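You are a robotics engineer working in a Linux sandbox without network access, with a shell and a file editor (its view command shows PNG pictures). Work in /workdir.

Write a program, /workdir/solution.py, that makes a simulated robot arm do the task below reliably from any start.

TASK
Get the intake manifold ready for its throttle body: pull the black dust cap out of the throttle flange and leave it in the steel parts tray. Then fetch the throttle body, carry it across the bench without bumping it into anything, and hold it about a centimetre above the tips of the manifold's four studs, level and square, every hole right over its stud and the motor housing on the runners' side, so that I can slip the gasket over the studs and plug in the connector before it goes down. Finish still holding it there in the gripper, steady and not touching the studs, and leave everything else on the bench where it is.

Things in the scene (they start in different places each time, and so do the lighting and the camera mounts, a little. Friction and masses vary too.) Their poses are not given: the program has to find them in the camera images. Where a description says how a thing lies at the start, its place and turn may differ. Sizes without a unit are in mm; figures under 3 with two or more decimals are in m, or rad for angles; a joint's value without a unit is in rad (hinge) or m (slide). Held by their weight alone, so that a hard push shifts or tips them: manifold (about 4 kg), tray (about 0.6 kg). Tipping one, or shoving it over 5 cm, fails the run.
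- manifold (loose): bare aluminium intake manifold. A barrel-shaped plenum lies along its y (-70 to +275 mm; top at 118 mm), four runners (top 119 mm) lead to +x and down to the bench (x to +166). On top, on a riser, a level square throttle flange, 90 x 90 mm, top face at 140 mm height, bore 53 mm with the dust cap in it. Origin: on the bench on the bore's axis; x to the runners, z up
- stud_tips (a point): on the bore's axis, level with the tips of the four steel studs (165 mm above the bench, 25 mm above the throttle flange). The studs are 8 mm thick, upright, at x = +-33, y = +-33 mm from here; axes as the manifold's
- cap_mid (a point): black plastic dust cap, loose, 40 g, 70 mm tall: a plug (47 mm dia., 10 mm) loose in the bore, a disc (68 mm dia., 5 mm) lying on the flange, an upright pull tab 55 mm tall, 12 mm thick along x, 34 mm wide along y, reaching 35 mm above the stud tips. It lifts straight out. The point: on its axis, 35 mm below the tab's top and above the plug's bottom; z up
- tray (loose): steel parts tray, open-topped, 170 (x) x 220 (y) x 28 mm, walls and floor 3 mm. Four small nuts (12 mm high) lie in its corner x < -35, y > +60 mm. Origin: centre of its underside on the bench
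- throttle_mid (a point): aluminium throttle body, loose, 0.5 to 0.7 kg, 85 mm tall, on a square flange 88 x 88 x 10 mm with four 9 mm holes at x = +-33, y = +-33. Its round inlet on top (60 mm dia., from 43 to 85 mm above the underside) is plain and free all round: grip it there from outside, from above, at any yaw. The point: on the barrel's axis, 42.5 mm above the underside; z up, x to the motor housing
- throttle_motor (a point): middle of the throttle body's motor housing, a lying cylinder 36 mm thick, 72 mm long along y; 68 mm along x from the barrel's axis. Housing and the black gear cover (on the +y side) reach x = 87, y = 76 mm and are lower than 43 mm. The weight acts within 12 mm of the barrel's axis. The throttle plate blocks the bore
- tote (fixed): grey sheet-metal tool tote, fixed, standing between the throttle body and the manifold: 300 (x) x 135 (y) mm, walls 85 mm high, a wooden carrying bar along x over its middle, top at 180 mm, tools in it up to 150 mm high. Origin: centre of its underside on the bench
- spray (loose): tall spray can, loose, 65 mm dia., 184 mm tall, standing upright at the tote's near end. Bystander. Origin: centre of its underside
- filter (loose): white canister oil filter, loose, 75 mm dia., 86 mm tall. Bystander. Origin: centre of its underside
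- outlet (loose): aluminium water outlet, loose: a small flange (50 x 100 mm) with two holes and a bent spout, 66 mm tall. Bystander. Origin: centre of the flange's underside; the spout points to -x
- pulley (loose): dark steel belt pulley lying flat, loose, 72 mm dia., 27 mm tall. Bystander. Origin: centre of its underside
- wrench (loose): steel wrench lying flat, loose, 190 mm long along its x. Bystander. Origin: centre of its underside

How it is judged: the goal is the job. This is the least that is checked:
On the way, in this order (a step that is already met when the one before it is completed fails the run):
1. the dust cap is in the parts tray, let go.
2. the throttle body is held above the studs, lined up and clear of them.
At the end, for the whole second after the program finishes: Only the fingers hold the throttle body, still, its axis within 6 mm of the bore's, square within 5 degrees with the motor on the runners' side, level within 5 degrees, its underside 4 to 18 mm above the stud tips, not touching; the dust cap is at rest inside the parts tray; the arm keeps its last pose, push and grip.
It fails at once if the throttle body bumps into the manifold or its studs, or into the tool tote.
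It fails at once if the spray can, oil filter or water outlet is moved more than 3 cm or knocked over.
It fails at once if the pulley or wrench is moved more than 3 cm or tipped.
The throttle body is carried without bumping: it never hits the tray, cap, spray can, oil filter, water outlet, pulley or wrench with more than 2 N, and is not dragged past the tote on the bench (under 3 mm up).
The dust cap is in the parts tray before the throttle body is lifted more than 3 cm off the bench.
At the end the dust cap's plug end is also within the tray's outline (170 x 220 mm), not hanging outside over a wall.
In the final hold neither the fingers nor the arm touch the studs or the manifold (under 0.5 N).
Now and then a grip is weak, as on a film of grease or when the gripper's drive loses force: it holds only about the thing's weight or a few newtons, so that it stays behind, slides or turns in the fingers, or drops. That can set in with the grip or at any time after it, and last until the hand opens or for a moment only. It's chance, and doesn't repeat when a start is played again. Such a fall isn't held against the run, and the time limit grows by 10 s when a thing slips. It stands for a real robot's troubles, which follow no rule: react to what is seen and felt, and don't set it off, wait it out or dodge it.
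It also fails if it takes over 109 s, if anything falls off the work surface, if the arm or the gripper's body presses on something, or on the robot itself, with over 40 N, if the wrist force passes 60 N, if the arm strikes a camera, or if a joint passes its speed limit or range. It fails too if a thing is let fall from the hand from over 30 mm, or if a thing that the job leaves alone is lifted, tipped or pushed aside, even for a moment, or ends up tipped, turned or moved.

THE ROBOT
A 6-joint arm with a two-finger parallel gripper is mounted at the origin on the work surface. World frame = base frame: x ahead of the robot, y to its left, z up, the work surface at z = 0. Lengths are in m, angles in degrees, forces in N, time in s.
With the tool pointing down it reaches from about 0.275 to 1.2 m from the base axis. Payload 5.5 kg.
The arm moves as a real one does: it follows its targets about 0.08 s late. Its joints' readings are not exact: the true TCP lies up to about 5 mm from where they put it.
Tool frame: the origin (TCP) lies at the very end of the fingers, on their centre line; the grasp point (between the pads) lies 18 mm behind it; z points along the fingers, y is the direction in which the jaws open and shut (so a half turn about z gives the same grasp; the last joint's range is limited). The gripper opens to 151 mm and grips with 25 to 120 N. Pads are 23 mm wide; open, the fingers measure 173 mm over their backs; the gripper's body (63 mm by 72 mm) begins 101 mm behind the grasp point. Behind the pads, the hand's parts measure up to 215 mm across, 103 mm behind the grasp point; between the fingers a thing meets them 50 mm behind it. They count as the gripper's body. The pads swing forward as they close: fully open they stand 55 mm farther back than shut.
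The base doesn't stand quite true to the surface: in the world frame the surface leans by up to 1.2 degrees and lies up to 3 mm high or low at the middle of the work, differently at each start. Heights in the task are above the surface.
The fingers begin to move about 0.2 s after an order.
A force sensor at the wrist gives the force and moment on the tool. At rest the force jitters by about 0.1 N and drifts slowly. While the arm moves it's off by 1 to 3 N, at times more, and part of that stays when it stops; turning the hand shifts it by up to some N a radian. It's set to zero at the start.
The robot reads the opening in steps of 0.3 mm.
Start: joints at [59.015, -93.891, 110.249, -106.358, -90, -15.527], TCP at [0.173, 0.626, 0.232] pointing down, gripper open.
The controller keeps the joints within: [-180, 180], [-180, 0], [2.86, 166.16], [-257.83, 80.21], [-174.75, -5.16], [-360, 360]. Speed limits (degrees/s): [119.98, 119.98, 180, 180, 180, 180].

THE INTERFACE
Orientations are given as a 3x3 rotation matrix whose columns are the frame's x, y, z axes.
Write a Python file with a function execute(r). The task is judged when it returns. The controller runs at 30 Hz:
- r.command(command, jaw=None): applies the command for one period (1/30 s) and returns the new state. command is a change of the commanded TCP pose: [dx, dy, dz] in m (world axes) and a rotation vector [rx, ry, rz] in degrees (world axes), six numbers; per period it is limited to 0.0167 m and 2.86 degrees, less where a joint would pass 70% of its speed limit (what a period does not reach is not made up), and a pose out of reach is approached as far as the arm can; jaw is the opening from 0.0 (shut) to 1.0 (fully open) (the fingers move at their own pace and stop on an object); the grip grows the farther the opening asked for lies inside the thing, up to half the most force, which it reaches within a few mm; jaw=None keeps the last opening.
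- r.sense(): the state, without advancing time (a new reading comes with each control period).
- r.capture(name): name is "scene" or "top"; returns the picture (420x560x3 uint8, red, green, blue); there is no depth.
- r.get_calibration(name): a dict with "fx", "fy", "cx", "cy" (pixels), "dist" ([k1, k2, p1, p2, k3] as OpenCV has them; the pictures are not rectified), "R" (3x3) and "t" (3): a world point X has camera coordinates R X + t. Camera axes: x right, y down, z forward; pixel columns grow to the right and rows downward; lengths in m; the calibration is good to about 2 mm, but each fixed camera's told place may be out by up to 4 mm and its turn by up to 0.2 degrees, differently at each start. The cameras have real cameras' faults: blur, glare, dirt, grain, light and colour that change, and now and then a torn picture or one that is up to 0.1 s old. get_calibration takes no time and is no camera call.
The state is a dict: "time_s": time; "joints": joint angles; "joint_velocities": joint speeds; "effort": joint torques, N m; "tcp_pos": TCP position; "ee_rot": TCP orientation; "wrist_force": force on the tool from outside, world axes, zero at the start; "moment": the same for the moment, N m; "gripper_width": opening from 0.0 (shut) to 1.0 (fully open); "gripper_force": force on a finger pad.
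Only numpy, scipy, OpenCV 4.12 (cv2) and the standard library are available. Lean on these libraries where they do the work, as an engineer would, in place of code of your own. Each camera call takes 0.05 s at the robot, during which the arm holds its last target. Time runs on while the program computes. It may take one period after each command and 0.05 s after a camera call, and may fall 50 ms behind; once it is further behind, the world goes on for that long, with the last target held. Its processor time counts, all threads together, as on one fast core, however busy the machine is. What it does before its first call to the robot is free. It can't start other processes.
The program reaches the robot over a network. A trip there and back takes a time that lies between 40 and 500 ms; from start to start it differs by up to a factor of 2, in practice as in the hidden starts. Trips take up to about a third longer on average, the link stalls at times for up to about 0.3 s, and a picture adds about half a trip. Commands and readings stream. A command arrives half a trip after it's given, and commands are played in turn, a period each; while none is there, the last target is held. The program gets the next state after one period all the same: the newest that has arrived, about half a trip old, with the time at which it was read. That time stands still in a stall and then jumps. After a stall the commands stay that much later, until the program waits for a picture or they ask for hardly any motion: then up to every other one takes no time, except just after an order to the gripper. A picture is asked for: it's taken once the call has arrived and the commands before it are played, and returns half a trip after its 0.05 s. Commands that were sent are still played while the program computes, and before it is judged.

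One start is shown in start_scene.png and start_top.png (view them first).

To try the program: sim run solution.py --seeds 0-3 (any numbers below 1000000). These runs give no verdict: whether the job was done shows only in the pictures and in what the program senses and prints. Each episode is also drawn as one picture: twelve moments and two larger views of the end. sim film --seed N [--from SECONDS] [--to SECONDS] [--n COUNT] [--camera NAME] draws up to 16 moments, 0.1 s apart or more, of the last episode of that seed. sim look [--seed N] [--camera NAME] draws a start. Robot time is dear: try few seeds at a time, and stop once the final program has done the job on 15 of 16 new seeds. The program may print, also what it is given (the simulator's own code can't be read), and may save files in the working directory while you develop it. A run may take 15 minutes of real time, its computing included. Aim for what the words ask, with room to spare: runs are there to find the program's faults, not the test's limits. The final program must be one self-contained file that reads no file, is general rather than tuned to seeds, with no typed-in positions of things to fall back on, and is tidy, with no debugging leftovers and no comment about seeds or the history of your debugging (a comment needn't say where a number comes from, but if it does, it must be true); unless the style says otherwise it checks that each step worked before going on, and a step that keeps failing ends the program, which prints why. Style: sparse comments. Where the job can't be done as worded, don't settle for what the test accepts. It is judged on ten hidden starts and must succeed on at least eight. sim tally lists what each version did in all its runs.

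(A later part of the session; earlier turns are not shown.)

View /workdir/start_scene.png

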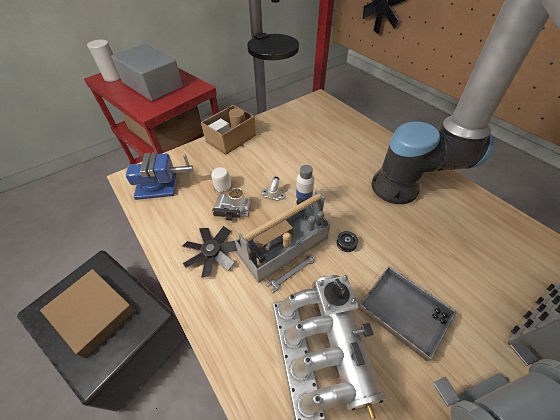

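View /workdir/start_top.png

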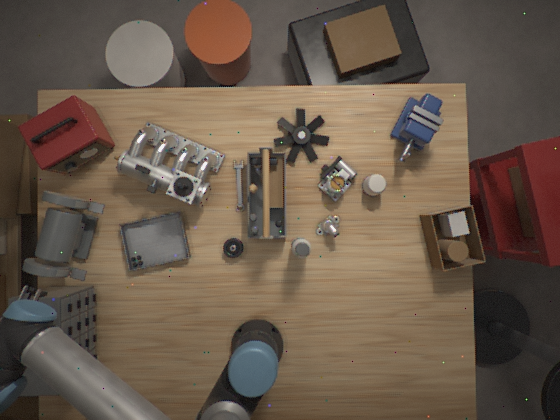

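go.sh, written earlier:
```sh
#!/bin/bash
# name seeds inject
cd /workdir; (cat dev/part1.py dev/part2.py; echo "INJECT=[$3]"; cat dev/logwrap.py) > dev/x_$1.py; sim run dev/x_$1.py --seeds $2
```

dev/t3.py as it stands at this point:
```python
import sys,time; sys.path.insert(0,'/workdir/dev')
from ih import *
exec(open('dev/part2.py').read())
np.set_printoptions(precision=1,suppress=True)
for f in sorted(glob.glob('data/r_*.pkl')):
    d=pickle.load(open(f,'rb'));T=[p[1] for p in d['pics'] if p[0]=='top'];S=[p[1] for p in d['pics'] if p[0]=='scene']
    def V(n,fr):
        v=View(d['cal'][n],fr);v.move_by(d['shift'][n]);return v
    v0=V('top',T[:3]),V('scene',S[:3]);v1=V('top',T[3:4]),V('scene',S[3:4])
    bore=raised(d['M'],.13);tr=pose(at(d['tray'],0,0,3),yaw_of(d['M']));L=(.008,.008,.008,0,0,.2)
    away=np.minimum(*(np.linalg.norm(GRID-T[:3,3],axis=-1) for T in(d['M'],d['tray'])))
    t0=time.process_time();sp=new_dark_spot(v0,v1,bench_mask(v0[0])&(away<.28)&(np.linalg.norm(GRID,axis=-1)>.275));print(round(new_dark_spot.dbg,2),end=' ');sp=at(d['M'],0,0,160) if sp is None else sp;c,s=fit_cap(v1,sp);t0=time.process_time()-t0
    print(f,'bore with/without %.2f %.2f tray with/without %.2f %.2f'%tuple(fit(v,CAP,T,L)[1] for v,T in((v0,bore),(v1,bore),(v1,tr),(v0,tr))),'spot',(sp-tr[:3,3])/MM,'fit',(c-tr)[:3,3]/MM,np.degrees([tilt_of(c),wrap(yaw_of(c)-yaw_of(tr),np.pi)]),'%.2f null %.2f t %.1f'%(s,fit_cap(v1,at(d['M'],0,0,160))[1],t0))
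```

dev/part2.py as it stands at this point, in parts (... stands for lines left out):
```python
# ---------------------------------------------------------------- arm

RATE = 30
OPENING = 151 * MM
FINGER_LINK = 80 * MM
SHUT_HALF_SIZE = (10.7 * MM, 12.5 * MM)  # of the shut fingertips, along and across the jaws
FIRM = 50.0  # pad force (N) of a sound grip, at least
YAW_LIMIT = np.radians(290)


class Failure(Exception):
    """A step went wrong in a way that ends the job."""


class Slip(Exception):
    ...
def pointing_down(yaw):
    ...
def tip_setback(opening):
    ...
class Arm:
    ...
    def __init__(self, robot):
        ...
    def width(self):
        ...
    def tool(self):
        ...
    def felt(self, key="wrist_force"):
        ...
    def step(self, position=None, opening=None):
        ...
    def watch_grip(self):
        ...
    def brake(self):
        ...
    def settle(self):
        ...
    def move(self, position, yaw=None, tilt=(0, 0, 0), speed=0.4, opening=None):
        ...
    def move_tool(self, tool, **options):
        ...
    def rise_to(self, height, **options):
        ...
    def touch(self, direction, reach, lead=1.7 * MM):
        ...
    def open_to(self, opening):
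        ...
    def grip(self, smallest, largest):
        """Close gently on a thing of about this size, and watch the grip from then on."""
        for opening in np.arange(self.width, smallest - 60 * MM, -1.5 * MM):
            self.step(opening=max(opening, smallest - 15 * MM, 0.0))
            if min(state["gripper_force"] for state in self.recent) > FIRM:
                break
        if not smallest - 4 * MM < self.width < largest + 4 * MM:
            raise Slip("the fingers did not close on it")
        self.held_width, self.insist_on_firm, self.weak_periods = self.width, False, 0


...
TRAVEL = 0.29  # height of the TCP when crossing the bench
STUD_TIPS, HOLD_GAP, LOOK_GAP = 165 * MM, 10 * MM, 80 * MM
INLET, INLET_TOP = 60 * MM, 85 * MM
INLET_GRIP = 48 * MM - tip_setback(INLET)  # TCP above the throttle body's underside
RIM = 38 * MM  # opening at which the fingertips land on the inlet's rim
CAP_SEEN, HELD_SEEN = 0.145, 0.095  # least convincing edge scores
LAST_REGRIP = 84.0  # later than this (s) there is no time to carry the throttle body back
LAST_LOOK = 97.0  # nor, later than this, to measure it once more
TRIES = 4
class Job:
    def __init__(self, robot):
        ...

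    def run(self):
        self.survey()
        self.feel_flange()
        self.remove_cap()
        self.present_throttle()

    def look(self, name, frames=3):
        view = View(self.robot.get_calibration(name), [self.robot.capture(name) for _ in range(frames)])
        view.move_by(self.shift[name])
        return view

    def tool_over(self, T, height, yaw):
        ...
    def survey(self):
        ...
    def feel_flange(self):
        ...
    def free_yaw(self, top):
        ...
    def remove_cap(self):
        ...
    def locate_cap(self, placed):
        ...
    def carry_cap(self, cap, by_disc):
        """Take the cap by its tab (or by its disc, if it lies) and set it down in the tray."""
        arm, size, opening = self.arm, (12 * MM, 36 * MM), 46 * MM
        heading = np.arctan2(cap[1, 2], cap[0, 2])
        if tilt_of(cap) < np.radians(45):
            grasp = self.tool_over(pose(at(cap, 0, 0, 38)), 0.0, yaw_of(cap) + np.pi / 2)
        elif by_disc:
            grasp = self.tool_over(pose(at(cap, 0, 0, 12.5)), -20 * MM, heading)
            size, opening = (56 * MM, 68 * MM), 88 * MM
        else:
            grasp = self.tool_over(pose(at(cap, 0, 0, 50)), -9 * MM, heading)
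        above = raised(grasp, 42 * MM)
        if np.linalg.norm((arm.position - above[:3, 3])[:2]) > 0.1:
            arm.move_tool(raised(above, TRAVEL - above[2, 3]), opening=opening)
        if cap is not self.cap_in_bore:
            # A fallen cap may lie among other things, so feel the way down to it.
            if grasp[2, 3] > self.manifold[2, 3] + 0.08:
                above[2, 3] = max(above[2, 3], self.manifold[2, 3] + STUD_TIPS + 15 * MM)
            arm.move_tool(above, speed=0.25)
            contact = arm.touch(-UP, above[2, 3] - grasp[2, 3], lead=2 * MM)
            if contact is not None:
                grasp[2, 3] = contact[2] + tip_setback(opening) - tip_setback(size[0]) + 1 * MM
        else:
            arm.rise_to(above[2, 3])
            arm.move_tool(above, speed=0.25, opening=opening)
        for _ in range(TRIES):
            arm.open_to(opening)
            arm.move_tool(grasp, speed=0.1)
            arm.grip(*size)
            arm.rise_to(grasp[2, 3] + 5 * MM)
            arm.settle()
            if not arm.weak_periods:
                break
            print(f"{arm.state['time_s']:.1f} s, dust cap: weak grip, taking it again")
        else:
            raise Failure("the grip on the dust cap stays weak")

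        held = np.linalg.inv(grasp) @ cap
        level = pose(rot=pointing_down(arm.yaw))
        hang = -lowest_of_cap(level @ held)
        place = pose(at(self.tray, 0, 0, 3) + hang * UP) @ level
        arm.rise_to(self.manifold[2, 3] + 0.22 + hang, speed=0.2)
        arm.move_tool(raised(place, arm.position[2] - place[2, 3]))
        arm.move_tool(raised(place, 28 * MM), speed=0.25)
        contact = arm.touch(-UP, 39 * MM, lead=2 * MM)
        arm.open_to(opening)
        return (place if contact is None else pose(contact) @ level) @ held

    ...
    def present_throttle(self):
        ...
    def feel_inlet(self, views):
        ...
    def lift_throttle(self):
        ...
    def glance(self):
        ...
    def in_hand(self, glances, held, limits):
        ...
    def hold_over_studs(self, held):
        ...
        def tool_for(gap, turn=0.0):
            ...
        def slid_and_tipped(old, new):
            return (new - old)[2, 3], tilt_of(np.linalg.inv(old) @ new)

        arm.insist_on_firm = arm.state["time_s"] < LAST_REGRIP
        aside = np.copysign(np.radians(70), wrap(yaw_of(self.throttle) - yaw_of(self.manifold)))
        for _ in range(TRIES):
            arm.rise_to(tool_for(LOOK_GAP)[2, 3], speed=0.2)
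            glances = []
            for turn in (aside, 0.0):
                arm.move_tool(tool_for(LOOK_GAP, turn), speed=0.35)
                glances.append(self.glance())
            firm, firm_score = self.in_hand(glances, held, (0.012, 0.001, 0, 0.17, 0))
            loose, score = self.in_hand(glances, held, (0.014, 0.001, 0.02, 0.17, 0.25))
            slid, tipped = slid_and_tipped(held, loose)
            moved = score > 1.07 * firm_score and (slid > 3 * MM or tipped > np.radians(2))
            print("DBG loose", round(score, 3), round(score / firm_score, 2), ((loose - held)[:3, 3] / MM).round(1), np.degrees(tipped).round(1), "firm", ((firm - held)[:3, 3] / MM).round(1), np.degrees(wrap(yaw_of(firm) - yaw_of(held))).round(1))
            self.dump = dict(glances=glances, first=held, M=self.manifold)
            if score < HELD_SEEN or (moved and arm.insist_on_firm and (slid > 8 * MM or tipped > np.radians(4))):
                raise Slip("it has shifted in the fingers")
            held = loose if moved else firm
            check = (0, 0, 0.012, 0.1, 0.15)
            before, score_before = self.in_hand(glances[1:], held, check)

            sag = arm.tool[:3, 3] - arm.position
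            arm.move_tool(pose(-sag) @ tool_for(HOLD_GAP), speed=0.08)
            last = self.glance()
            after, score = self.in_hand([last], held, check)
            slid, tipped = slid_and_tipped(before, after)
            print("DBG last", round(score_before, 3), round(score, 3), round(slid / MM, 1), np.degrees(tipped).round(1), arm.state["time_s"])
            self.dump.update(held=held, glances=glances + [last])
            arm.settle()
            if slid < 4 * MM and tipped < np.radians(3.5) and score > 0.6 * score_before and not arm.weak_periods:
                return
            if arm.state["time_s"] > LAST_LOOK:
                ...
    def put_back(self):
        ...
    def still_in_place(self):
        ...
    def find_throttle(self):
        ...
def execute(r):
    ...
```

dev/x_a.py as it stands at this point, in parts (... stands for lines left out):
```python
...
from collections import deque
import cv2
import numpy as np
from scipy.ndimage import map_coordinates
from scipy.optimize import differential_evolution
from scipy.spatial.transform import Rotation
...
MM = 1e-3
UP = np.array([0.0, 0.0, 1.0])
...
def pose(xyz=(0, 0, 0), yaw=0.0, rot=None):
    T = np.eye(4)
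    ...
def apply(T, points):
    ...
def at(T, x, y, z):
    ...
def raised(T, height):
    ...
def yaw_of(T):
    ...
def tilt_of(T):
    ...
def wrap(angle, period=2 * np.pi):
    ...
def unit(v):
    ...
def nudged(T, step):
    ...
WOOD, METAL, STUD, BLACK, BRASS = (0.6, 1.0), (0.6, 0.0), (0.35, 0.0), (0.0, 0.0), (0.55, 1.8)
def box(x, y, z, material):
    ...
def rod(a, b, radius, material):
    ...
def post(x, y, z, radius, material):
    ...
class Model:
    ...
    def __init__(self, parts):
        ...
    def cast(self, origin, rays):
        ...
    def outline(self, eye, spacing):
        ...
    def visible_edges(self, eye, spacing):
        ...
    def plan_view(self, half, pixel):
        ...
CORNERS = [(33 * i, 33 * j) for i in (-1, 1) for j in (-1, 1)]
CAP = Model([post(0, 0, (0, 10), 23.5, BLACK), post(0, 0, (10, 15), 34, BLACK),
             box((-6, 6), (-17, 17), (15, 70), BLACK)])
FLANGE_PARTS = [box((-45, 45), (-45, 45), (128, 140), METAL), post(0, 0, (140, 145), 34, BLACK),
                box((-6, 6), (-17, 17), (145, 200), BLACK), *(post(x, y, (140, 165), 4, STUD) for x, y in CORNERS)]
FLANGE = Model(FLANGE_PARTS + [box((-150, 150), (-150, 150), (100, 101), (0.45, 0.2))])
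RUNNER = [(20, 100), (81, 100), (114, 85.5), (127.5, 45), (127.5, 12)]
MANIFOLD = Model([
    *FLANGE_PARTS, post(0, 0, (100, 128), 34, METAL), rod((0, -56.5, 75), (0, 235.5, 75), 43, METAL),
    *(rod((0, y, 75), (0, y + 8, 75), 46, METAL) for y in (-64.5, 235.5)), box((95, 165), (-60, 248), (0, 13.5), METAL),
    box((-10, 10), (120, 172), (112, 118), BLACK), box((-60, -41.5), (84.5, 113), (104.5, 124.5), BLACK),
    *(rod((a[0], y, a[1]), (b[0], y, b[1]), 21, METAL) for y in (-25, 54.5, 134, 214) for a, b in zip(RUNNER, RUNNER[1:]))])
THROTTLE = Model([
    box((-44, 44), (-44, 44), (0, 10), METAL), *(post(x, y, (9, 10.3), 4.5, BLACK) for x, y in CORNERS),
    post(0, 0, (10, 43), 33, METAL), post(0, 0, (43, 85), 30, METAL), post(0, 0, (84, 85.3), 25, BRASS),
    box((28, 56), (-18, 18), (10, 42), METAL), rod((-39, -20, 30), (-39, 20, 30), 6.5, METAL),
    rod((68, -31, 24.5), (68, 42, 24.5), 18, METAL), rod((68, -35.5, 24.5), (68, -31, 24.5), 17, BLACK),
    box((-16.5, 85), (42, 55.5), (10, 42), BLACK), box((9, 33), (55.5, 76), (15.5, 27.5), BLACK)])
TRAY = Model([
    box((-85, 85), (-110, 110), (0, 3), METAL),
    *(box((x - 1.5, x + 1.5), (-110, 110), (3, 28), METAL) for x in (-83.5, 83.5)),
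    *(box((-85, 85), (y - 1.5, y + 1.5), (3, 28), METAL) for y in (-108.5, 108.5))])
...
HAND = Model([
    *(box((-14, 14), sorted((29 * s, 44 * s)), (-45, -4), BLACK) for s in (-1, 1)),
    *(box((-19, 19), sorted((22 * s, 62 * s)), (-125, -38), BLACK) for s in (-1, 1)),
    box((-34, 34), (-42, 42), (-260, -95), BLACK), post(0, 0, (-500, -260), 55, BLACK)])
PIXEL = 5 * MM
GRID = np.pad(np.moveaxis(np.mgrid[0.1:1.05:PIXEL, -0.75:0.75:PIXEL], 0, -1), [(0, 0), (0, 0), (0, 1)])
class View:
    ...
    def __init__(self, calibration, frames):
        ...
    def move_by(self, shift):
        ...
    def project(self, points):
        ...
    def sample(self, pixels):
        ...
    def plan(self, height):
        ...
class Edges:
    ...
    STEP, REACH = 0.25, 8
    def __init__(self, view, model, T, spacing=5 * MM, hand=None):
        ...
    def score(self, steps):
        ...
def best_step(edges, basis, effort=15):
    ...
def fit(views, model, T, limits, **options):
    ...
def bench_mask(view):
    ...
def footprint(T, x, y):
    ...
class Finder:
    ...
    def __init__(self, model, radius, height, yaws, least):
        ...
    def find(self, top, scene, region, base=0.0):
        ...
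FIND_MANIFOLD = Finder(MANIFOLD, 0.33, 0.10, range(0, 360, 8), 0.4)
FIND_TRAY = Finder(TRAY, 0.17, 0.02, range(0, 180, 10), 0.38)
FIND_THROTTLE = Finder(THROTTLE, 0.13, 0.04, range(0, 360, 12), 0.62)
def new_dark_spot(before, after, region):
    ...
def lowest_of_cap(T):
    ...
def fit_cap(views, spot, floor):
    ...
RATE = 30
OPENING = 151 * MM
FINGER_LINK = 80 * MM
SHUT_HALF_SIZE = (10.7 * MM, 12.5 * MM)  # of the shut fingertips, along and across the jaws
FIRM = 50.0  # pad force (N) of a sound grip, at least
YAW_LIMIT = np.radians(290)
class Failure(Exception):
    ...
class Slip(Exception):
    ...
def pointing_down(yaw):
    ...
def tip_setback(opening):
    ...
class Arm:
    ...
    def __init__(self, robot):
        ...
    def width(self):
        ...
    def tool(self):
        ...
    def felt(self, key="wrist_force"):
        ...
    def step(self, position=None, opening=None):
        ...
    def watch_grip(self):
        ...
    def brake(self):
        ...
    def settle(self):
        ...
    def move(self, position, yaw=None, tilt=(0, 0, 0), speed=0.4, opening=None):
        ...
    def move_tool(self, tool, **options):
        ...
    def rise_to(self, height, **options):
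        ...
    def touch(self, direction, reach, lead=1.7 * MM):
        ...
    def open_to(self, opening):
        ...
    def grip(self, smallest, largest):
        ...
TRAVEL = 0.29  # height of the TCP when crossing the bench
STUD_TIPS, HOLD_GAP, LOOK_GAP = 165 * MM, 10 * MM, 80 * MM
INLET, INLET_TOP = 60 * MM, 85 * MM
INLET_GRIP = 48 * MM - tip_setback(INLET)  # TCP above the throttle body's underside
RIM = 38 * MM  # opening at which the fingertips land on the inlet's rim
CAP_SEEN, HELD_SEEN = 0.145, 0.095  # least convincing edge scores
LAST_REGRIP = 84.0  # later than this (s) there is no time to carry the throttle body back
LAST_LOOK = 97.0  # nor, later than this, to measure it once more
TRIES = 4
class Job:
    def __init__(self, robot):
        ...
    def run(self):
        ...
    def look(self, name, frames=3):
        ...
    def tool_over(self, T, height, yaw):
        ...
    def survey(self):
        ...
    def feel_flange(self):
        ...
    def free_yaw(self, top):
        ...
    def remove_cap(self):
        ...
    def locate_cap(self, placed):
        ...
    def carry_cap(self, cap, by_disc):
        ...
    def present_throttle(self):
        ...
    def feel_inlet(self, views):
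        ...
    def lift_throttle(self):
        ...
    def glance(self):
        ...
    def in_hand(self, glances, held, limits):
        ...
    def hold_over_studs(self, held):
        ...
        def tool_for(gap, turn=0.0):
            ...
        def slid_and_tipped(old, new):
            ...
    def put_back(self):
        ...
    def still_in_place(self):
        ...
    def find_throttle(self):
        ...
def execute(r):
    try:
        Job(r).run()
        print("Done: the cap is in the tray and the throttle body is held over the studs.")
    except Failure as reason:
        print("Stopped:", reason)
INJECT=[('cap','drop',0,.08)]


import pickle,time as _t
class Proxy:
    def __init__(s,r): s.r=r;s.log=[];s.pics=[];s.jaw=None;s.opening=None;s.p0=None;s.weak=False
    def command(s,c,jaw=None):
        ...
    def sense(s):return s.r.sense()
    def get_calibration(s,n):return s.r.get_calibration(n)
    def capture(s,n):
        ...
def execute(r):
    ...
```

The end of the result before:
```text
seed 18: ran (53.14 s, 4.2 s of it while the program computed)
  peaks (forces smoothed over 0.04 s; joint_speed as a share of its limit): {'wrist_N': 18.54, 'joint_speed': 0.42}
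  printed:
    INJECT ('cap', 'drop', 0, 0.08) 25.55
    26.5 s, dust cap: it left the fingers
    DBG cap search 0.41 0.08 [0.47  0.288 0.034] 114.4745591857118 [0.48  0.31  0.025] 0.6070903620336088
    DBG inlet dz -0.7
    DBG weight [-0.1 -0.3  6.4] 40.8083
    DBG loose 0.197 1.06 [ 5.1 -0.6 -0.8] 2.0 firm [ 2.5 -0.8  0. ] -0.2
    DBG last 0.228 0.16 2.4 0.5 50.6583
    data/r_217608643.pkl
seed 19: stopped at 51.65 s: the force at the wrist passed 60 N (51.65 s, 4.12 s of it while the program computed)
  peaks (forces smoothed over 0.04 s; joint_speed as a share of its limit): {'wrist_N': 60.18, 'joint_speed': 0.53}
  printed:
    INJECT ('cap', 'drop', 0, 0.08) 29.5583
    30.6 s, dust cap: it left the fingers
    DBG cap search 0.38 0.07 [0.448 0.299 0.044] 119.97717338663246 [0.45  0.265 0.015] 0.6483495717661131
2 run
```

```bash
cd /workdir; sim film --seed 19 --from 42 --to 51.6 --n 16;  cp pics/$(ls -t pics | head -1) /tmp/a.png; ls -t data | head -2
```

View /tmp/a.png

```text
picture: /workdir/pics/part_2_19.png
r_217608643.pkl
r_217408536.pkl
```

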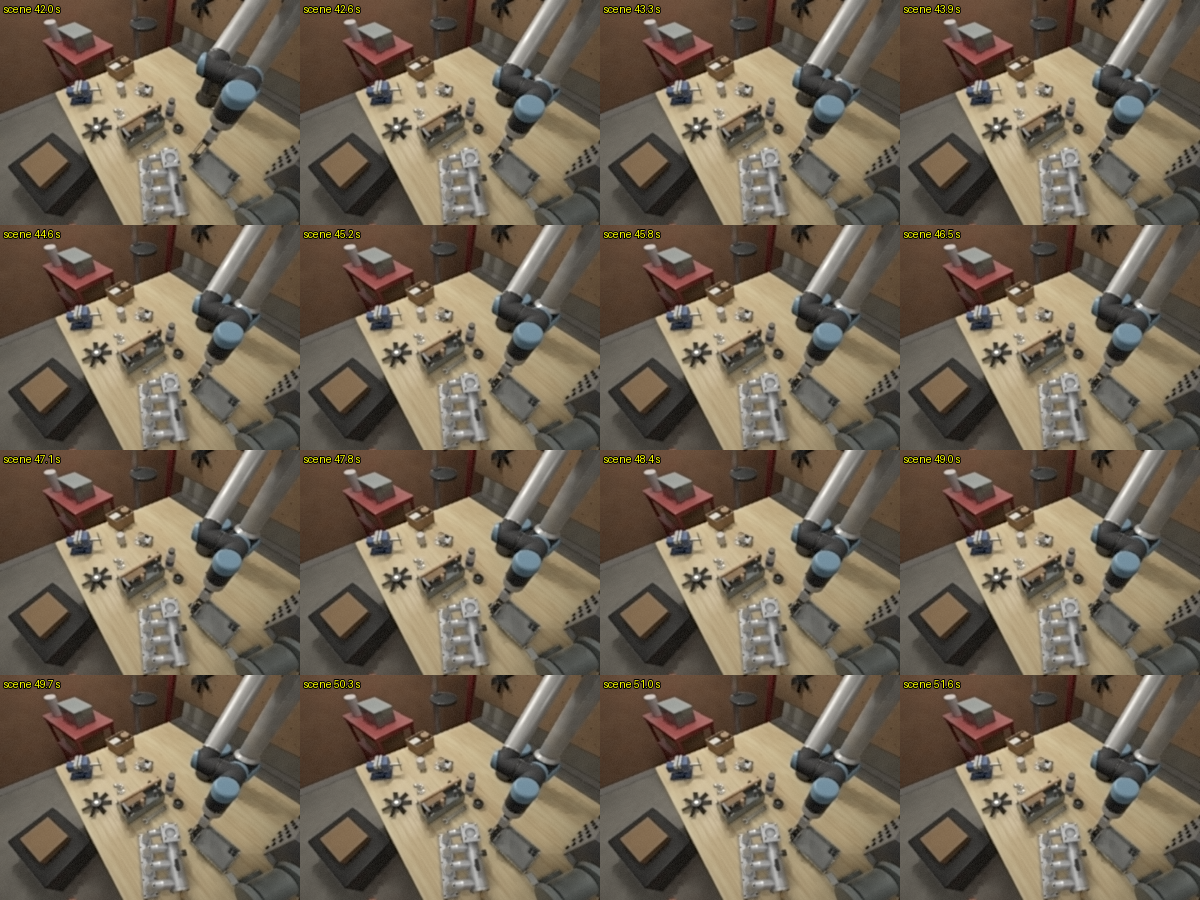

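```bash
cd /workdir; python3 - <<'E'
s=open('dev/part2.py').read()
a=s.index("            # A fallen cap");b=s.index("        else:\n            arm.rise_to(above")
s=s[:a]+'''            # A fallen cap may lie among other things: feel the way down, as far as the closing pads will swing.
            if grasp[2, 3] > self.manifold[2, 3] + 0.08:
                above[2, 3] = max(above[2, 3], self.manifold[2, 3] + STUD_TIPS + 15 * MM)
            arm.move_tool(above, speed=0.25)
            swing = tip_setback(opening) - tip_setback(size[0] - SQUEEZE)
            contact = arm.touch(-UP, above[2, 3] - grasp[2, 3] + swing + 2 * MM, lead=2.2 * MM)
            if contact is not None:
                grasp[2, 3] = contact[2] + swing
'''+s[b:]
s=s.replace("max(opening, smallest - 15 * MM, 0.0)","max(opening, smallest - SQUEEZE, 0.0)").replace("YAW_LIMIT =","SQUEEZE = 12 * MM  # how far inside a thing the jaws are sent\nYAW_LIMIT =")
s=s.replace("size, opening = (56 * MM, 68 * MM), 88 * MM","size, opening = (62 * MM, 68 * MM), 88 * MM")
open('dev/part2.py','w').write(s)
E
dev/go.sh a 19 "('cap','drop',0,.08)" | grep -v drawn
```

```text
seed 19: stopped at 109.01 s: out of time (109.01 s, 5.76 s of it while the program computed)
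  peaks (forces smoothed over 0.04 s; joint_speed as a share of its limit): {'wrist_N': 23.97, 'joint_speed': 0.5}
  printed:
    INJECT ('cap', 'drop', 0, 0.08) 29.625
    30.7 s, dust cap: it left the fingers
    DBG cap search 0.21 0.07 [0.537 0.175 0.061] 95.18397817442526 [0.51  0.175 0.07 ] 0.4250286905377916
    52.6 s, dust cap: the fingers did not close on it
    DBG cap search 0.31 0.07 [0.515 0.206 0.034] 117.54151956513715 [0.49 0.19 0.03] 0.6755548247506812
    DBG inlet dz -4.8
    DBG weight [0.2 0.1 5.8] 102.025
1 run
```

```bash
cd /workdir; python3 - <<'E'
s=open('dev/part2.py').read()
a=s.index("            last = self.glance()");b=s.index("            if arm.state[\"time_s\"] > LAST_LOOK")
s=s[:a]+'''            view, tool = self.glance()
            after, score = self.in_hand([(view, tool)], held, check)
            slid, tipped = slid_and_tipped(before, after)
            seen = fit([view], THROTTLE, tool @ held, (0.01, 0.01, 0, 0, 0, 0.1), spacing=3 * MM, hand=tool)[0]
            seen = np.linalg.inv(self.manifold) @ seen
            off_axis, twist = np.linalg.norm(seen[:2, 3]), abs(yaw_of(seen))
            arm.settle()
            self.report(f"throttle body seen {off_axis / MM:.1f} mm off the bore's axis, {np.degrees(twist):.1f} deg "
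                        f"off square, {(seen[2, 3] - STUD_TIPS - slid) / MM:.1f} mm above the studs")
            steady = slid < 4 * MM and tipped < np.radians(4) and score > 0.55 * score_before and not arm.weak_periods
            if steady and off_axis < 4 * MM and twist < np.radians(3):
                return
'''+s[b:]
import re
s=re.sub(r'''print\(f"\{arm.state\['time_s'\]:.1f\} s, ''','self.report(f"',s).replace('self.report(f"dust cap: weak','self.report("dust cap: weak')
s=s.replace("    def look(self",'''    def report(self, text):
        print(f"{self.arm.state['time_s']:.1f} s: {text}")

    def look(self''')
open('dev/part2.py','w').write(s)
full=open('dev/part1.py').read()+s
full=''.join(l for l in full.splitlines(True) if 'DBG' not in l and '.dbg' not in l and 'self.dump' not in l)
open('solution.py','w').write(full)
E
awk 'length>120{print FILENAME": "FNR}' solution.py; cat solution.py
```

```text
solution.py: 159
"""Uncap the intake manifold, then hold the throttle body just above its studs.

The cameras find the parts. Touch fixes the flange and the heights in the arm's own frame and
corrects the cameras; the scene camera then measures how the throttle body sits in the fingers.
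"""
from collections import deque

import cv2
import numpy as np
from scipy.ndimage import map_coordinates
from scipy.optimize import differential_evolution
from scipy.spatial.transform import Rotation

cv2.setNumThreads(1)
MM = 1e-3
UP = np.array([0.0, 0.0, 1.0])

# ---------------------------------------------------------------- geometry

def pose(xyz=(0, 0, 0), yaw=0.0, rot=None):
    T = np.eye(4)
    T[:3, :3] = Rotation.from_rotvec(UP * yaw).as_matrix() if rot is None else rot
    T[:3, 3] = xyz
    return T


def apply(T, points):
    return points @ T[:3, :3].T + T[:3, 3]


def at(T, x, y, z):
    """The world position of a point given in mm in a frame."""
    return apply(T, np.array([x, y, z]) * MM)


def raised(T, height):
    return pose(height * UP) @ T


def yaw_of(T):
    return np.arctan2(T[1, 0], T[0, 0])


def tilt_of(T):
    return np.arccos(np.clip(T[2, 2], -1, 1))


def wrap(angle, period=2 * np.pi):
    return (angle + period / 2) % period - period / 2


def unit(v):
    return v / (np.linalg.norm(v, axis=-1, keepdims=True) + 1e-12)


def nudged(T, step):
    """T after a step (shift, rotation vector) in its own frame."""
    return T @ pose(step[:3], rot=Rotation.from_rotvec(step[3:]).as_matrix())


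# ---------------------------------------------------------------- shape models (mm)

# Materials as (brightness, yellowness).
WOOD, METAL, STUD, BLACK, BRASS = (0.6, 1.0), (0.6, 0.0), (0.35, 0.0), (0.0, 0.0), (0.55, 1.8)


def box(x, y, z, material):
    span = np.array([x, y, z]) * MM
    return False, span.mean(1), np.diag(np.ptp(span, axis=1) / 2), material


def rod(a, b, radius, material):
    a, b = np.array(a) * MM, np.array(b) * MM
    u = unit(np.cross(b - a, (0.3, 0.5, 0.8)))
    v = np.cross(unit(b - a), u)
    return True, (a + b) / 2, np.stack([u * radius * MM, v * radius * MM, (b - a) / 2], 1), material


def post(x, y, z, radius, material):
    return rod((x, y, z[0]), (x, y, z[1]), radius, material)


class Model:
    """Boxes and cylinders, each a unit solid mapped by a centre and three half axes."""

    def __init__(self, parts):
        self.round, self.centre, self.axes, self.material = map(np.array, zip(*parts))
        self.inverse = np.linalg.inv(self.axes)

    def cast(self, origin, rays):
        """Distance to, and material of, the first solid along each ray (wood if none)."""
        o = np.einsum("sij,sj->is", self.inverse, origin - self.centre)[..., None]
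        d = (self.inverse @ rays.T).transpose(1, 0, 2) + 1e-12
        t0, t1 = (-1 - o) / d, (1 - o) / d
        near, far = np.minimum(t0, t1), np.maximum(t0, t1)
        k = self.round
        a = d[0, k] ** 2 + d[1, k] ** 2
        mid = -(o[0, k] * d[0, k] + o[1, k] * d[1, k]) / a
        square = mid ** 2 - (o[0, k] ** 2 + o[1, k] ** 2 - 1) / a
        half = np.sign(square) * np.sqrt(abs(square))
        near[:2, k], far[:2, k] = mid - half, mid + half
        near, far = near.max(0), far.min(0)
        near[near >= far] = np.inf
        depth = near.min(0)
        return depth, np.where(np.isfinite(depth)[:, None], self.material[near.argmin(0)], WOOD)

    def outline(self, eye, spacing):
        """Points and tangents on all edges and silhouettes."""
        points, tangents = [], []
        for is_round, centre, axes, inverse in zip(self.round, self.centre, self.axes, self.inverse):
            size = np.linalg.norm(axes, axis=0)
            if is_round:
                n = max(6, int(2 * np.pi * size[0] / spacing))
                angle = np.arange(n) * 2 * np.pi / n
                ring = np.stack([np.cos(angle), np.sin(angle), 0 * angle], 1)
                for end in (-UP, UP):
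                    points.append(centre + (ring + end) @ axes.T)
                    tangents.append(ring[:, [1, 0, 2]] * (-1, 1, 0) @ axes.T)
                e = inverse @ (eye - centre)
                side = unit(np.array([-e[1], e[0], 0.0]))
                lines = [(side, 2), (-side, 2)]
            else:
                lines = [(np.roll((0.0, i, j), k), k) for k in range(3) for i in (-1, 1) for j in (-1, 1)]
            for middle, k in lines:
                n = int(2 * size[k] / spacing)
                along = (np.arange(n) + 0.5) * 2 / max(n, 1) - 1
                points.append(centre + axes @ middle + np.outer(along, axes[:, k]))
                tangents.append(np.tile(axes[:, k], (n, 1)))
        return np.vstack(points), unit(np.vstack(tangents))

    def visible_edges(self, eye, spacing):
        """Edge points seen from the eye, their sideways normals and the material step across them."""
        points, tangents = self.outline(eye, spacing)
        distance = np.linalg.norm(points - eye, axis=1)
        normals = unit(np.cross(tangents, points - eye))
        (d0, m0), (d1, m1) = (self.cast(eye, unit(points + s * 0.1 * MM * normals - eye)) for s in (-1, 1))
        seen = abs(np.minimum(d0, d1) - distance) < 5 * MM
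        return points[seen], normals[seen], (m1 - m0)[seen]

    def plan_view(self, half, pixel):
        """Material picture from straight above; rows run along x, columns along y."""
        line = np.arange(-2 * half, 2 * half + 1) * pixel / 2
        ground = np.stack(np.meshgrid(line, line, [0.0], indexing="ij"), -1).reshape(-1, 3)
        picture = self.cast(100 * UP, unit(ground - 100 * UP))[1].reshape(len(line), -1, 2)
        return cv2.GaussianBlur(picture.astype(np.float32), (0, 0), 1.5)[::2, ::2]


CORNERS = [(33 * i, 33 * j) for i in (-1, 1) for j in (-1, 1)]
CAP = Model([post(0, 0, (0, 10), 23.5, BLACK), post(0, 0, (10, 15), 34, BLACK),
             box((-6, 6), (-17, 17), (15, 70), BLACK)])
FLANGE_PARTS = [box((-45, 45), (-45, 45), (128, 140), METAL), post(0, 0, (140, 145), 34, BLACK),
                box((-6, 6), (-17, 17), (145, 200), BLACK), *(post(x, y, (140, 165), 4, STUD) for x, y in CORNERS)]
FLANGE = Model(FLANGE_PARTS + [box((-150, 150), (-150, 150), (100, 101), (0.45, 0.2))])
RUNNER = [(20, 100), (81, 100), (114, 85.5), (127.5, 45), (127.5, 12)]
MANIFOLD = Model([
    *FLANGE_PARTS, post(0, 0, (100, 128), 34, METAL), rod((0, -56.5, 75), (0, 235.5, 75), 43, METAL),
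    *(rod((0, y, 75), (0, y + 8, 75), 46, METAL) for y in (-64.5, 235.5)), box((95, 165), (-60, 248), (0, 13.5), METAL),
    box((-10, 10), (120, 172), (112, 118), BLACK), box((-60, -41.5), (84.5, 113), (104.5, 124.5), BLACK),
    *(rod((a[0], y, a[1]), (b[0], y, b[1]), 21, METAL) for y in (-25, 54.5, 134, 214) for a, b in zip(RUNNER, RUNNER[1:]))])
THROTTLE = Model([
    box((-44, 44), (-44, 44), (0, 10), METAL), *(post(x, y, (9, 10.3), 4.5, BLACK) for x, y in CORNERS),
    post(0, 0, (10, 43), 33, METAL), post(0, 0, (43, 85), 30, METAL), post(0, 0, (84, 85.3), 25, BRASS),
    box((28, 56), (-18, 18), (10, 42), METAL), rod((-39, -20, 30), (-39, 20, 30), 6.5, METAL),
    rod((68, -31, 24.5), (68, 42, 24.5), 18, METAL), rod((68, -35.5, 24.5), (68, -31, 24.5), 17, BLACK),
    box((-16.5, 85), (42, 55.5), (10, 42), BLACK), box((9, 33), (55.5, 76), (15.5, 27.5), BLACK)])
TRAY = Model([
    box((-85, 85), (-110, 110), (0, 3), METAL),
    *(box((x - 1.5, x + 1.5), (-110, 110), (3, 28), METAL) for x in (-83.5, 83.5)),
    *(box((-85, 85), (y - 1.5, y + 1.5), (3, 28), METAL) for y in (-108.5, 108.5))])
# What the hand hides while it holds the inlet, in the tool frame.
HAND = Model([
    *(box((-14, 14), sorted((29 * s, 44 * s)), (-45, -4), BLACK) for s in (-1, 1)),
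    *(box((-19, 19), sorted((22 * s, 62 * s)), (-125, -38), BLACK) for s in (-1, 1)),
    box((-34, 34), (-42, 42), (-260, -95), BLACK), post(0, 0, (-500, -260), 55, BLACK)])


# ---------------------------------------------------------------- vision

PIXEL = 5 * MM
GRID = np.pad(np.moveaxis(np.mgrid[0.1:1.05:PIXEL, -0.75:0.75:PIXEL], 0, -1), [(0, 0), (0, 0), (0, 1)])


class View:
    """One camera's picture as log brightness and yellowness, with its calibration."""

    def __init__(self, calibration, frames):
        c = calibration
        self.K = np.array([[c["fx"], 0, c["cx"]], [0, c["fy"], c["cy"]], [0, 0, 1]])
        self.dist, self.R, self.t = (np.asarray(c[k], float) for k in ("dist", "R", "t"))
        self.eye = -self.R.T @ self.t
        rgb = np.median(frames, axis=0).astype(np.float32) + 12
        light = np.log(rgb @ np.float32([0.3, 0.5, 0.2]))
        yellow = 2 * np.log(rgb[..., 0] / rgb[..., 2])
        self.picture = np.dstack([light, cv2.GaussianBlur(yellow, (0, 0), 0.7)])

    def move_by(self, shift):
        self.eye = self.eye + shift
        self.t = -self.R @ self.eye

    def project(self, points):
        """Written out because cv2.projectPoints also builds a large Jacobian."""
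        p = points @ self.R.T + self.t
        x, y = p[..., 0] / p[..., 2], p[..., 1] / p[..., 2]
        k1, k2, p1, p2, k3 = self.dist
        r2 = x * x + y * y
        gain = 1 + r2 * (k1 + r2 * (k2 + r2 * k3)) + 2 * (p1 * y + p2 * x)
        return np.stack([x * gain + p2 * r2, y * gain + p1 * r2], -1) * self.K.diagonal()[:2] + self.K[:2, 2]

    def sample(self, pixels):
        return cv2.remap(self.picture, pixels.astype(np.float32), None, cv2.INTER_CUBIC,
                         borderMode=cv2.BORDER_REPLICATE)

    def plan(self, height):
        """The picture laid out on GRID, as if everything were at one height."""
        return cv2.GaussianBlur(self.sample(self.project(GRID + height * UP)), (0, 0), 0.7)


class Edges:
    """How well a model's edges fit a view, tabulated for small steps away from a pose."""
    STEP, REACH = 0.25, 8

    def __init__(self, view, model, T, spacing=5 * MM, hand=None):
        points, normals, contrast = model.visible_edges(apply(np.linalg.inv(T), view.eye), spacing)
        pixels = view.project(apply(T, points))
        seen = np.all((pixels > 2) & (pixels < np.array(view.picture.shape[1::-1]) - 3), axis=1)
        if hand is not None:
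            eye = apply(np.linalg.inv(hand), view.eye)
            rays = apply(np.linalg.inv(hand) @ T, points) - eye
            seen &= HAND.cast(eye, unit(rays))[0] > np.linalg.norm(rays, axis=1)
        across = unit(view.project(apply(T, points + 0.1 * MM * normals)) - pixels)
        along = across[:, ::-1] * (-1, 1)
        self.jacobian = np.stack([((view.project(apply(nudged(T, step), points)) - pixels) * across).sum(1)
                                  for step in 1e-4 * np.eye(6)], 1) / 1e-4
        self.middle = int(self.REACH / self.STEP)
        offsets = np.arange(-self.middle - 3, self.middle + 4) * self.STEP
        line = pixels[:, None] + offsets[:, None] * across[:, None]
        profile = np.mean([view.sample(line + s * along[:, None]) for s in (-0.8, 0, 0.8)], axis=0)
        slope = profile[:, 6:] - profile[:, :-6]
        slope /= abs(slope) + np.maximum(2.5 * abs(slope).mean((0, 1)), 0.03)
        # Where the materials differ the slope's sign is known; elsewhere any brightness edge counts.
        either = np.clip(0.4 - abs(contrast[:, :1]) + 0.3 * abs(contrast[:, 1:]), 0, 1)
        table = (slope * (contrast * (2.0, 0.6))[:, None]).sum(2) + abs(slope[..., 0]) * either
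        self.table = (table - table.mean(1, keepdims=True)) * seen[:, None] / max(seen.mean(), 0.4)

    def score(self, steps):
        at = np.clip(self.jacobian @ steps / self.STEP + self.middle, 0, 2 * self.middle - 1e-6)
        i, rows = at.astype(int), np.arange(len(at))[:, None]
        return (self.table[rows, i] * (1 + i - at) + self.table[rows, i + 1] * (at - i)).mean(0)


def best_step(edges, basis, effort=15):
    """The best-fitting step among basis @ x with x in [-1, 1], and its score."""
    n = basis.shape[1]
    result = differential_evolution(
        lambda x: -np.mean([e.score(basis @ x) for e in edges], axis=0), [(-1, 1)] * n, x0=np.zeros(n),
        popsize=effort, maxiter=2 * effort, tol=0.003, mutation=(0.4, 0.9), recombination=0.9,
        vectorized=True, updating="deferred", polish=False, rng=0)
    return basis @ result.x, -result.fun


def fit(views, model, T, limits, **options):
    """Refine a pose within limits on its six step components; returns it and its edge score."""
    basis = np.diag(limits)[:, np.flatnonzero(limits)]
    for scale in (1.0, 0.35):
        step, score = best_step([Edges(view, model, T, **options) for view in views], scale * basis)
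        T = nudged(T, step)
    return T, score


def bench_mask(view):
    """The part of GRID that lies well inside the wooden bench top."""
    yellow = cv2.blur(view.plan(0.0)[..., 1], (3, 3))
    wood = (yellow > 0.5 * np.percentile(yellow, 70)).astype(np.uint8)
    contours, _ = cv2.findContours(cv2.morphologyEx(wood, cv2.MORPH_OPEN, np.ones((7, 7))),
                                   cv2.RETR_EXTERNAL, cv2.CHAIN_APPROX_SIMPLE)
    hull = cv2.convexHull(max(contours, key=cv2.contourArea))
    return cv2.erode(cv2.fillConvexPoly(np.zeros_like(wood), hull, 1), np.ones((21, 21))) > 0


def footprint(T, x, y):
    """The part of GRID inside a rectangle (mm) of a frame."""
    local = apply(np.linalg.inv(T), GRID)[..., :2] / MM
    return np.all((local > (x[0], y[0])) & (local < (x[1], y[1])), axis=-1)


class Finder:
    """Searches the whole bench for a model at any yaw by correlation with its plan view."""

    def __init__(self, model, radius, height, yaws, least):
        self.model, self.height, self.yaws, self.least = model, height, np.radians(yaws), least
        half = int(radius / PIXEL)
        plan = model.plan_view(half, PIXEL) - np.float32(WOOD)
        solid = (abs(plan).sum(2) > 0.2).astype(np.uint8)
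        window = cv2.dilate(solid, cv2.getStructuringElement(cv2.MORPH_ELLIPSE, (9, 9))).astype(np.float32)
        self.kernels = []
        for yaw in yaws:
            turn = cv2.getRotationMatrix2D((half, half), float(yaw), 1)
            p, w = (cv2.warpAffine(a, turn, window.shape) for a in (plan, window))
            p = (p - np.average(p, axis=(0, 1), weights=w)) * w[..., None]
            self.kernels.append((p / np.sqrt((p ** 2).sum((0, 1)) * w.sum() + 1e-3), w / w.sum()))

    def find(self, top, scene, region, base=0.0):
        """The upright pose that both views support best, or None if it is not convincing."""
        plan, scores = top.plan(base + self.height), []
        for kernel, window in self.kernels:
            variance = cv2.filter2D(plan ** 2, -1, window) - cv2.filter2D(plan, -1, window) ** 2
            spread = np.sqrt(np.maximum(variance, 0) + 0.04 ** 2)
            scores.append(sum(cv2.filter2D(plan[..., k], -1, kernel[..., k]) / spread[..., k] for k in (0, 1)) / 2)
        scores, found = np.array(scores) * region, []
        limits = (0.016, 0.016, 0, 0, 0, 0.16)
        for _ in range(4):
            k, i, j = np.unravel_index(scores.argmax(), scores.shape)
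            T, from_top = fit([top], self.model, pose(GRID[i, j] + base * UP, self.yaws[k]), limits)
< truncated lines 315-577 >
...       M[2, 3] = contact[2] - 200 * MM
        arm.rise_to(at(M, 0, 0, 210)[2])
        seen = [fit([view], FLANGE, M, (0.012, 0.012, 0, 0, 0, 0), spacing=3 * MM)[0][:3, 3] for view in self.first]
        M[:3, 3] = np.average(seen, axis=0, weights=(1, 2))
        for axis, path in enumerate([[(68, 0, 210), (68, 0, 134)], [(68, 0, 134), (68, 69, 134), (0, 69, 134)]]):
            for point in path:
                arm.move(at(M, *point), speed=0.15)
            outward = M[:3, axis]
            contact = arm.touch(-outward, 26 * MM, lead=1.4 * MM)
            if contact is None:
                raise Failure("did not feel the side of the throttle flange")
            M[:3, 3] += outward * ((contact - M[:3, 3]) @ outward - 45 * MM - SHUT_HALF_SIZE[axis])
        arm.move(at(M, 0, 66, 134))
        for name, view, origin in zip(self.shift, self.first, seen):
            self.shift[name] = M[:3, 3] - origin
            view.move_by(self.shift[name])
        for T in (self.tray, self.throttle):
            T[:3, 3] += self.shift["top"] + M[2, 3] * UP
        self.grip_yaw = self.free_yaw(self.first[0])

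    def free_yaw(self, top):
        """The hand's yaw at which the fingers come down beside the inlet over the barest bench."""
        yellow = top.plan(self.throttle[2, 3] + 0.06)[..., 1]
        offset = (GRID - self.throttle[:3, 3])[..., :2]
        distance = np.linalg.norm(offset, axis=-1)
        near = (distance < 0.14) & ~footprint(self.throttle, (-56, 97), (-56, 70))
        wood = np.percentile(yellow[distance < 0.2], 70)
        clutter = np.clip(1.6 - 2 * yellow[near] / wood, 0, 1) * (0.14 - distance[near])
        yaws = np.radians(np.arange(0, 180, 5))
        off_line = offset[near] @ [np.cos(yaws), np.sin(yaws)]
        return yaws[np.argmin(clutter @ np.exp(-(off_line / 0.04) ** 2))]

    # ---- the dust cap

    def remove_cap(self):
        arm = self.arm
        cap = self.cap_in_bore = raised(self.manifold, 130 * MM)
        for attempt in range(TRIES):
            try:
                placed = self.carry_cap(cap, by_disc=attempt % 2 == 1)
            except Slip as slip:
                self.report(f"dust cap: {slip}")
                placed = arm.held_width = None
                arm.brake()
                arm.open_to(arm.width + 20 * MM)
            arm.rise_to(TRAVEL)
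            arm.move_tool(self.tool_over(self.throttle, TRAVEL, self.grip_yaw), opening=RIM)
            cap = self.locate_cap(placed)
            plug_and_tab = apply(np.linalg.inv(self.tray) @ cap, np.outer((0, 50 * MM), UP))
            if np.all(abs(plug_and_tab) < np.array([78, 103, 70]) * MM):
                return
        raise Failure("could not get the dust cap into the tray")

    def locate_cap(self, placed):
        """The cap's pose: where it was placed, back in the bore, or wherever it has fallen."""
        away = np.minimum(*(np.linalg.norm(GRID - T[:3, 3], axis=-1) for T in (self.manifold, self.tray)))
        region = self.bench & (away < 0.28) & (np.linalg.norm(GRID, axis=-1) > 0.275)
        for _ in range(2):
            views = self.look("top", 2), self.look("scene", 2)
            if placed is not None and fit(views, CAP, placed, (0.008, 0.008, 0.008, 0, 0, 0.2))[1] > CAP_SEEN:
                return placed
            spot = new_dark_spot(self.first, views, region)
            spot = at(self.cap_in_bore, 0, 0, 25) if spot is None else spot
            cap, score = fit_cap(views, spot, self.manifold[2, 3] - 3 * MM)
            in_bore = fit(views, CAP, self.cap_in_bore, (0.004, 0.004, 0.002, 0, 0, 0.2))[1]
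            if in_bore > max(CAP_SEEN, 0.8 * score):
                return self.cap_in_bore
            if score > CAP_SEEN:
                return cap
        raise Failure("lost sight of the dust cap")

    def carry_cap(self, cap, by_disc):
        """Take the cap by its tab (or by its disc, if it lies) and set it down in the tray."""
        arm, size, opening = self.arm, (12 * MM, 36 * MM), 46 * MM
        heading = np.arctan2(cap[1, 2], cap[0, 2])
        if tilt_of(cap) < np.radians(45):
            grasp = self.tool_over(pose(at(cap, 0, 0, 38)), 0.0, yaw_of(cap) + np.pi / 2)
        elif by_disc:
            grasp = self.tool_over(pose(at(cap, 0, 0, 12.5)), -20 * MM, heading)
            size, opening = (62 * MM, 68 * MM), 88 * MM
        else:
            grasp = self.tool_over(pose(at(cap, 0, 0, 50)), -9 * MM, heading)
        above = raised(grasp, 42 * MM)
        if np.linalg.norm((arm.position - above[:3, 3])[:2]) > 0.1:
            arm.move_tool(raised(above, TRAVEL - above[2, 3]), opening=opening)
        if cap is not self.cap_in_bore:
            # A fallen cap may lie among other things: feel the way down, as far as the closing pads will swing.
            if grasp[2, 3] > self.manifold[2, 3] + 0.08:
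                above[2, 3] = max(above[2, 3], self.manifold[2, 3] + STUD_TIPS + 15 * MM)
            arm.move_tool(above, speed=0.25)
            swing = tip_setback(opening) - tip_setback(size[0] - SQUEEZE)
            contact = arm.touch(-UP, above[2, 3] - grasp[2, 3] + swing + 2 * MM, lead=2.2 * MM)
            if contact is not None:
                grasp[2, 3] = contact[2] + swing
        else:
            arm.rise_to(above[2, 3])
            arm.move_tool(above, speed=0.25, opening=opening)
        for _ in range(TRIES):
            arm.open_to(opening)
            arm.move_tool(grasp, speed=0.1)
            arm.grip(*size)
            arm.rise_to(grasp[2, 3] + 5 * MM)
            arm.settle()
            if not arm.weak_periods:
                break
            self.report("dust cap: weak grip, taking it again")
        else:
            raise Failure("the grip on the dust cap stays weak")

        held = np.linalg.inv(grasp) @ cap
        level = pose(rot=pointing_down(arm.yaw))
        hang = -lowest_of_cap(level @ held)
        place = pose(at(self.tray, 0, 0, 3) + hang * UP) @ level
        arm.rise_to(self.manifold[2, 3] + 0.22 + hang, speed=0.2)
        arm.move_tool(raised(place, arm.position[2] - place[2, 3]))
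        arm.move_tool(raised(place, 28 * MM), speed=0.25)
        contact = arm.touch(-UP, 39 * MM, lead=2 * MM)
        arm.open_to(opening)
        return (place if contact is None else pose(contact) @ level) @ held

    # ---- the throttle body

    def present_throttle(self):
        arm = self.arm
        stereo = fit(self.first, THROTTLE, self.throttle, (0.008, 0.008, 0.016, 0, 0, 0.05))[0]
        self.throttle = pose((stereo + self.throttle)[:3, 3] / 2, yaw_of(stereo))
        self.feel_inlet(self.first)
        for _ in range(TRIES):
            try:
                return self.hold_over_studs(self.lift_throttle())
            except Slip as slip:
                self.report(f"throttle body: {slip}")
            self.put_back()
            if not self.still_in_place():
                self.feel_inlet(self.find_throttle())
        raise Failure("the throttle body keeps slipping")

    def feel_inlet(self, views):
        """Touch the inlet's rim for its height, then fix its place from both views."""
        arm, T = self.arm, self.throttle
        arm.move_tool(self.tool_over(T, INLET_TOP + 11 * MM, self.grip_yaw), speed=0.3, opening=RIM)
        contact = arm.touch(-T[:3, 2], 30 * MM)
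        if contact is None:
            raise Failure("did not feel the throttle body's inlet")
        T = T @ pose((apply(np.linalg.inv(T), contact)[2] + tip_setback(RIM) - INLET_TOP) * UP)
        arm.move(at(T, 0, 0, 90), tilt=arm.tilt)
        from_top, self.side_fit = (fit([view], THROTTLE, T, (0.008, 0.008, 0, 0, 0, 0.05)) for view in views)
        # What both cameras' corrections share is mostly the arm's own error, which turns with its base.
        shared = np.mean(list(self.shift.values()), axis=0)
        swing = np.arctan2(T[1, 3], T[0, 3]) - np.arctan2(self.manifold[1, 3], self.manifold[0, 3])
        T[:3, 3] = (2 * from_top[0] + self.side_fit[0])[:3, 3] / 3 + apply(pose(yaw=swing), shared) - shared
        self.throttle = T

    def lift_throttle(self):
        """Grip the inlet and check that the hand bears the weight; returns the pose in the tool frame."""
        arm = self.arm
        self.grasp = self.tool_over(self.throttle, INLET_GRIP, self.grip_yaw)
        arm.open_to(INLET + 26 * MM)
        arm.move_tool(self.grasp @ pose(-48 * MM * UP))
        arm.move_tool(self.grasp, speed=0.08)
        arm.settle()
        empty = arm.felt()
        arm.grip(INLET, INLET)
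        held = np.linalg.inv(self.grasp) @ self.throttle
        arm.rise_to(self.grasp[2, 3] + 10 * MM, speed=0.05)
        arm.settle()
        if arm.weak_periods or (empty - arm.felt())[2] < 4.0:
            raise Slip("the grip does not bear it")
        return held

    def glance(self):
        self.arm.settle()
        return self.look("scene"), self.arm.tool

    def in_hand(self, glances, held, limits):
        """Refit the pose in the tool frame: shifts across, between and along the pads, twist and tip."""
        for scale in (1.0, 0.6, 0.3):
            shifts, jaws = np.c_[held[:3, :3], np.zeros((3, 3))], held[1, :3]
            pivot = apply(np.linalg.inv(held), -(18 * MM + tip_setback(INLET)) * UP)
            moves = np.vstack([shifts, np.r_[0, 0, 0, UP], np.r_[np.cross(pivot, jaws), jaws]])
            edges = [Edges(view, THROTTLE, tool @ held, 3 * MM, hand=tool) for view, tool in glances]
            step, score = best_step(edges, (scale * moves.T * limits)[:, np.flatnonzero(limits)])
            held = nudged(held, step)
        return held, score

    def hold_over_studs(self, held):
        arm = self.arm

        def tool_for(gap, turn=0.0):
            return self.manifold @ pose((STUD_TIPS + gap) * UP, turn) @ np.linalg.inv(held)

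        def slid_and_tipped(old, new):
            return (new - old)[2, 3], tilt_of(np.linalg.inv(old) @ new)

        arm.insist_on_firm = arm.state["time_s"] < LAST_REGRIP
        aside = np.copysign(np.radians(70), wrap(yaw_of(self.throttle) - yaw_of(self.manifold)))
        for _ in range(TRIES):
            arm.rise_to(tool_for(LOOK_GAP)[2, 3], speed=0.2)
            glances = []
            for turn in (aside, 0.0):
                arm.move_tool(tool_for(LOOK_GAP, turn), speed=0.35)
                glances.append(self.glance())
            firm, firm_score = self.in_hand(glances, held, (0.012, 0.001, 0, 0.17, 0))
            loose, score = self.in_hand(glances, held, (0.014, 0.001, 0.02, 0.17, 0.25))
            slid, tipped = slid_and_tipped(held, loose)
            moved = score > 1.07 * firm_score and (slid > 3 * MM or tipped > np.radians(2))
            if score < HELD_SEEN or (moved and arm.insist_on_firm and (slid > 8 * MM or tipped > np.radians(4))):
                raise Slip("it has shifted in the fingers")
            held = loose if moved else firm
            check = (0, 0, 0.012, 0.1, 0.15)
            before, score_before = self.in_hand(glances[1:], held, check)

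            sag = arm.tool[:3, 3] - arm.position
            arm.move_tool(pose(-sag) @ tool_for(HOLD_GAP), speed=0.08)
            view, tool = self.glance()
            after, score = self.in_hand([(view, tool)], held, check)
            slid, tipped = slid_and_tipped(before, after)
            seen = fit([view], THROTTLE, tool @ held, (0.01, 0.01, 0, 0, 0, 0.1), spacing=3 * MM, hand=tool)[0]
            seen = np.linalg.inv(self.manifold) @ seen
            off_axis, twist = np.linalg.norm(seen[:2, 3]), abs(yaw_of(seen))
            arm.settle()
            self.report(f"throttle body seen {off_axis / MM:.1f} mm off the bore's axis, {np.degrees(twist):.1f} deg "
                        f"off square, {(seen[2, 3] - STUD_TIPS - slid) / MM:.1f} mm above the studs")
            steady = slid < 4 * MM and tipped < np.radians(4) and score > 0.55 * score_before and not arm.weak_periods
            if steady and off_axis < 4 * MM and twist < np.radians(3):
                return
            if arm.state["time_s"] > LAST_LOOK:
                break
        raise Failure("the throttle body does not stay steady over the studs")

    def put_back(self):
        """Set the throttle body down where it was taken, if it is still in the hand, and let go."""
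        arm = self.arm
        try:
            arm.brake()
            if arm.held_width is not None:
                height = arm.position[2] - self.grasp[2, 3]
                if np.linalg.norm((arm.position - self.grasp[:3, 3])[:2]) > 5 * MM:
                    arm.rise_to(TRAVEL, speed=0.15)
                    height = arm.position[2] - self.grasp[2, 3]
                    arm.move_tool(raised(self.grasp, height), speed=0.35)
                height = min(height, 42 * MM)
                arm.move_tool(raised(self.grasp, height), speed=0.2)
                arm.touch(-UP, height, lead=2 * MM)
        except Slip as slip:
            self.report(f"throttle body: {slip}")
            arm.brake()
        arm.rise_to(self.grasp[2, 3])
        arm.open_to(INLET + 26 * MM)
        arm.rise_to(self.grasp[2, 3] + 48 * MM)

    def still_in_place(self):
        """Check with the scene camera that the throttle body stands below the hand, and update its pose."""
        if np.linalg.norm((self.arm.position - self.grasp[:3, 3])[:2]) > 5 * MM:
            return False
        view, _ = self.glance()
        was, score_was = self.side_fit
        now, score = fit([view], THROTTLE, was, (0.016, 0.016, 0, 0, 0, 0.25))
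        if score < 0.65 * score_was:
            return False
        self.throttle, self.side_fit = now @ np.linalg.inv(was) @ self.throttle, (now, score_was)
        return True

    def find_throttle(self):
        """Look for the fallen throttle body, on the bench or on top of things, and move over it."""
        arm = self.arm
        arm.rise_to(TRAVEL)
        arm.move(self.home)
        views = self.look("top"), self.look("scene")
        for base in self.manifold[2, 3] + np.array([0, 0.15, 0.1, 0.05]):
            T = FIND_THROTTLE.find(*views, self.bench, base)
            if T is not None:
                break
        else:
            raise Failure("the throttle body fell and is not standing where its inlet can be gripped")
        T = fit(views, THROTTLE, T, (0.015, 0.015, 0.03, 0.3, 0.3, 0.1))[0]
        if tilt_of(T) < np.radians(6):
            T = fit(views, THROTTLE, pose(T[:3, 3], yaw_of(T)), (0.006, 0.006, 0.006, 0, 0, 0.05))[0]
        self.throttle = T
        self.grip_yaw = self.free_yaw(views[0])
        above = self.tool_over(T, INLET_TOP + 0.04, self.grip_yaw)
        arm.move_tool(raised(above, max(TRAVEL - above[2, 3], 0)), opening=RIM)
        arm.move_tool(above, speed=0.3)
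        return views


def execute(r):
    try:
        Job(r).run()
        print("Done: the cap is in the tray and the throttle body is held over the studs.")
    except Failure as reason:
        print("Stopped:", reason)
```

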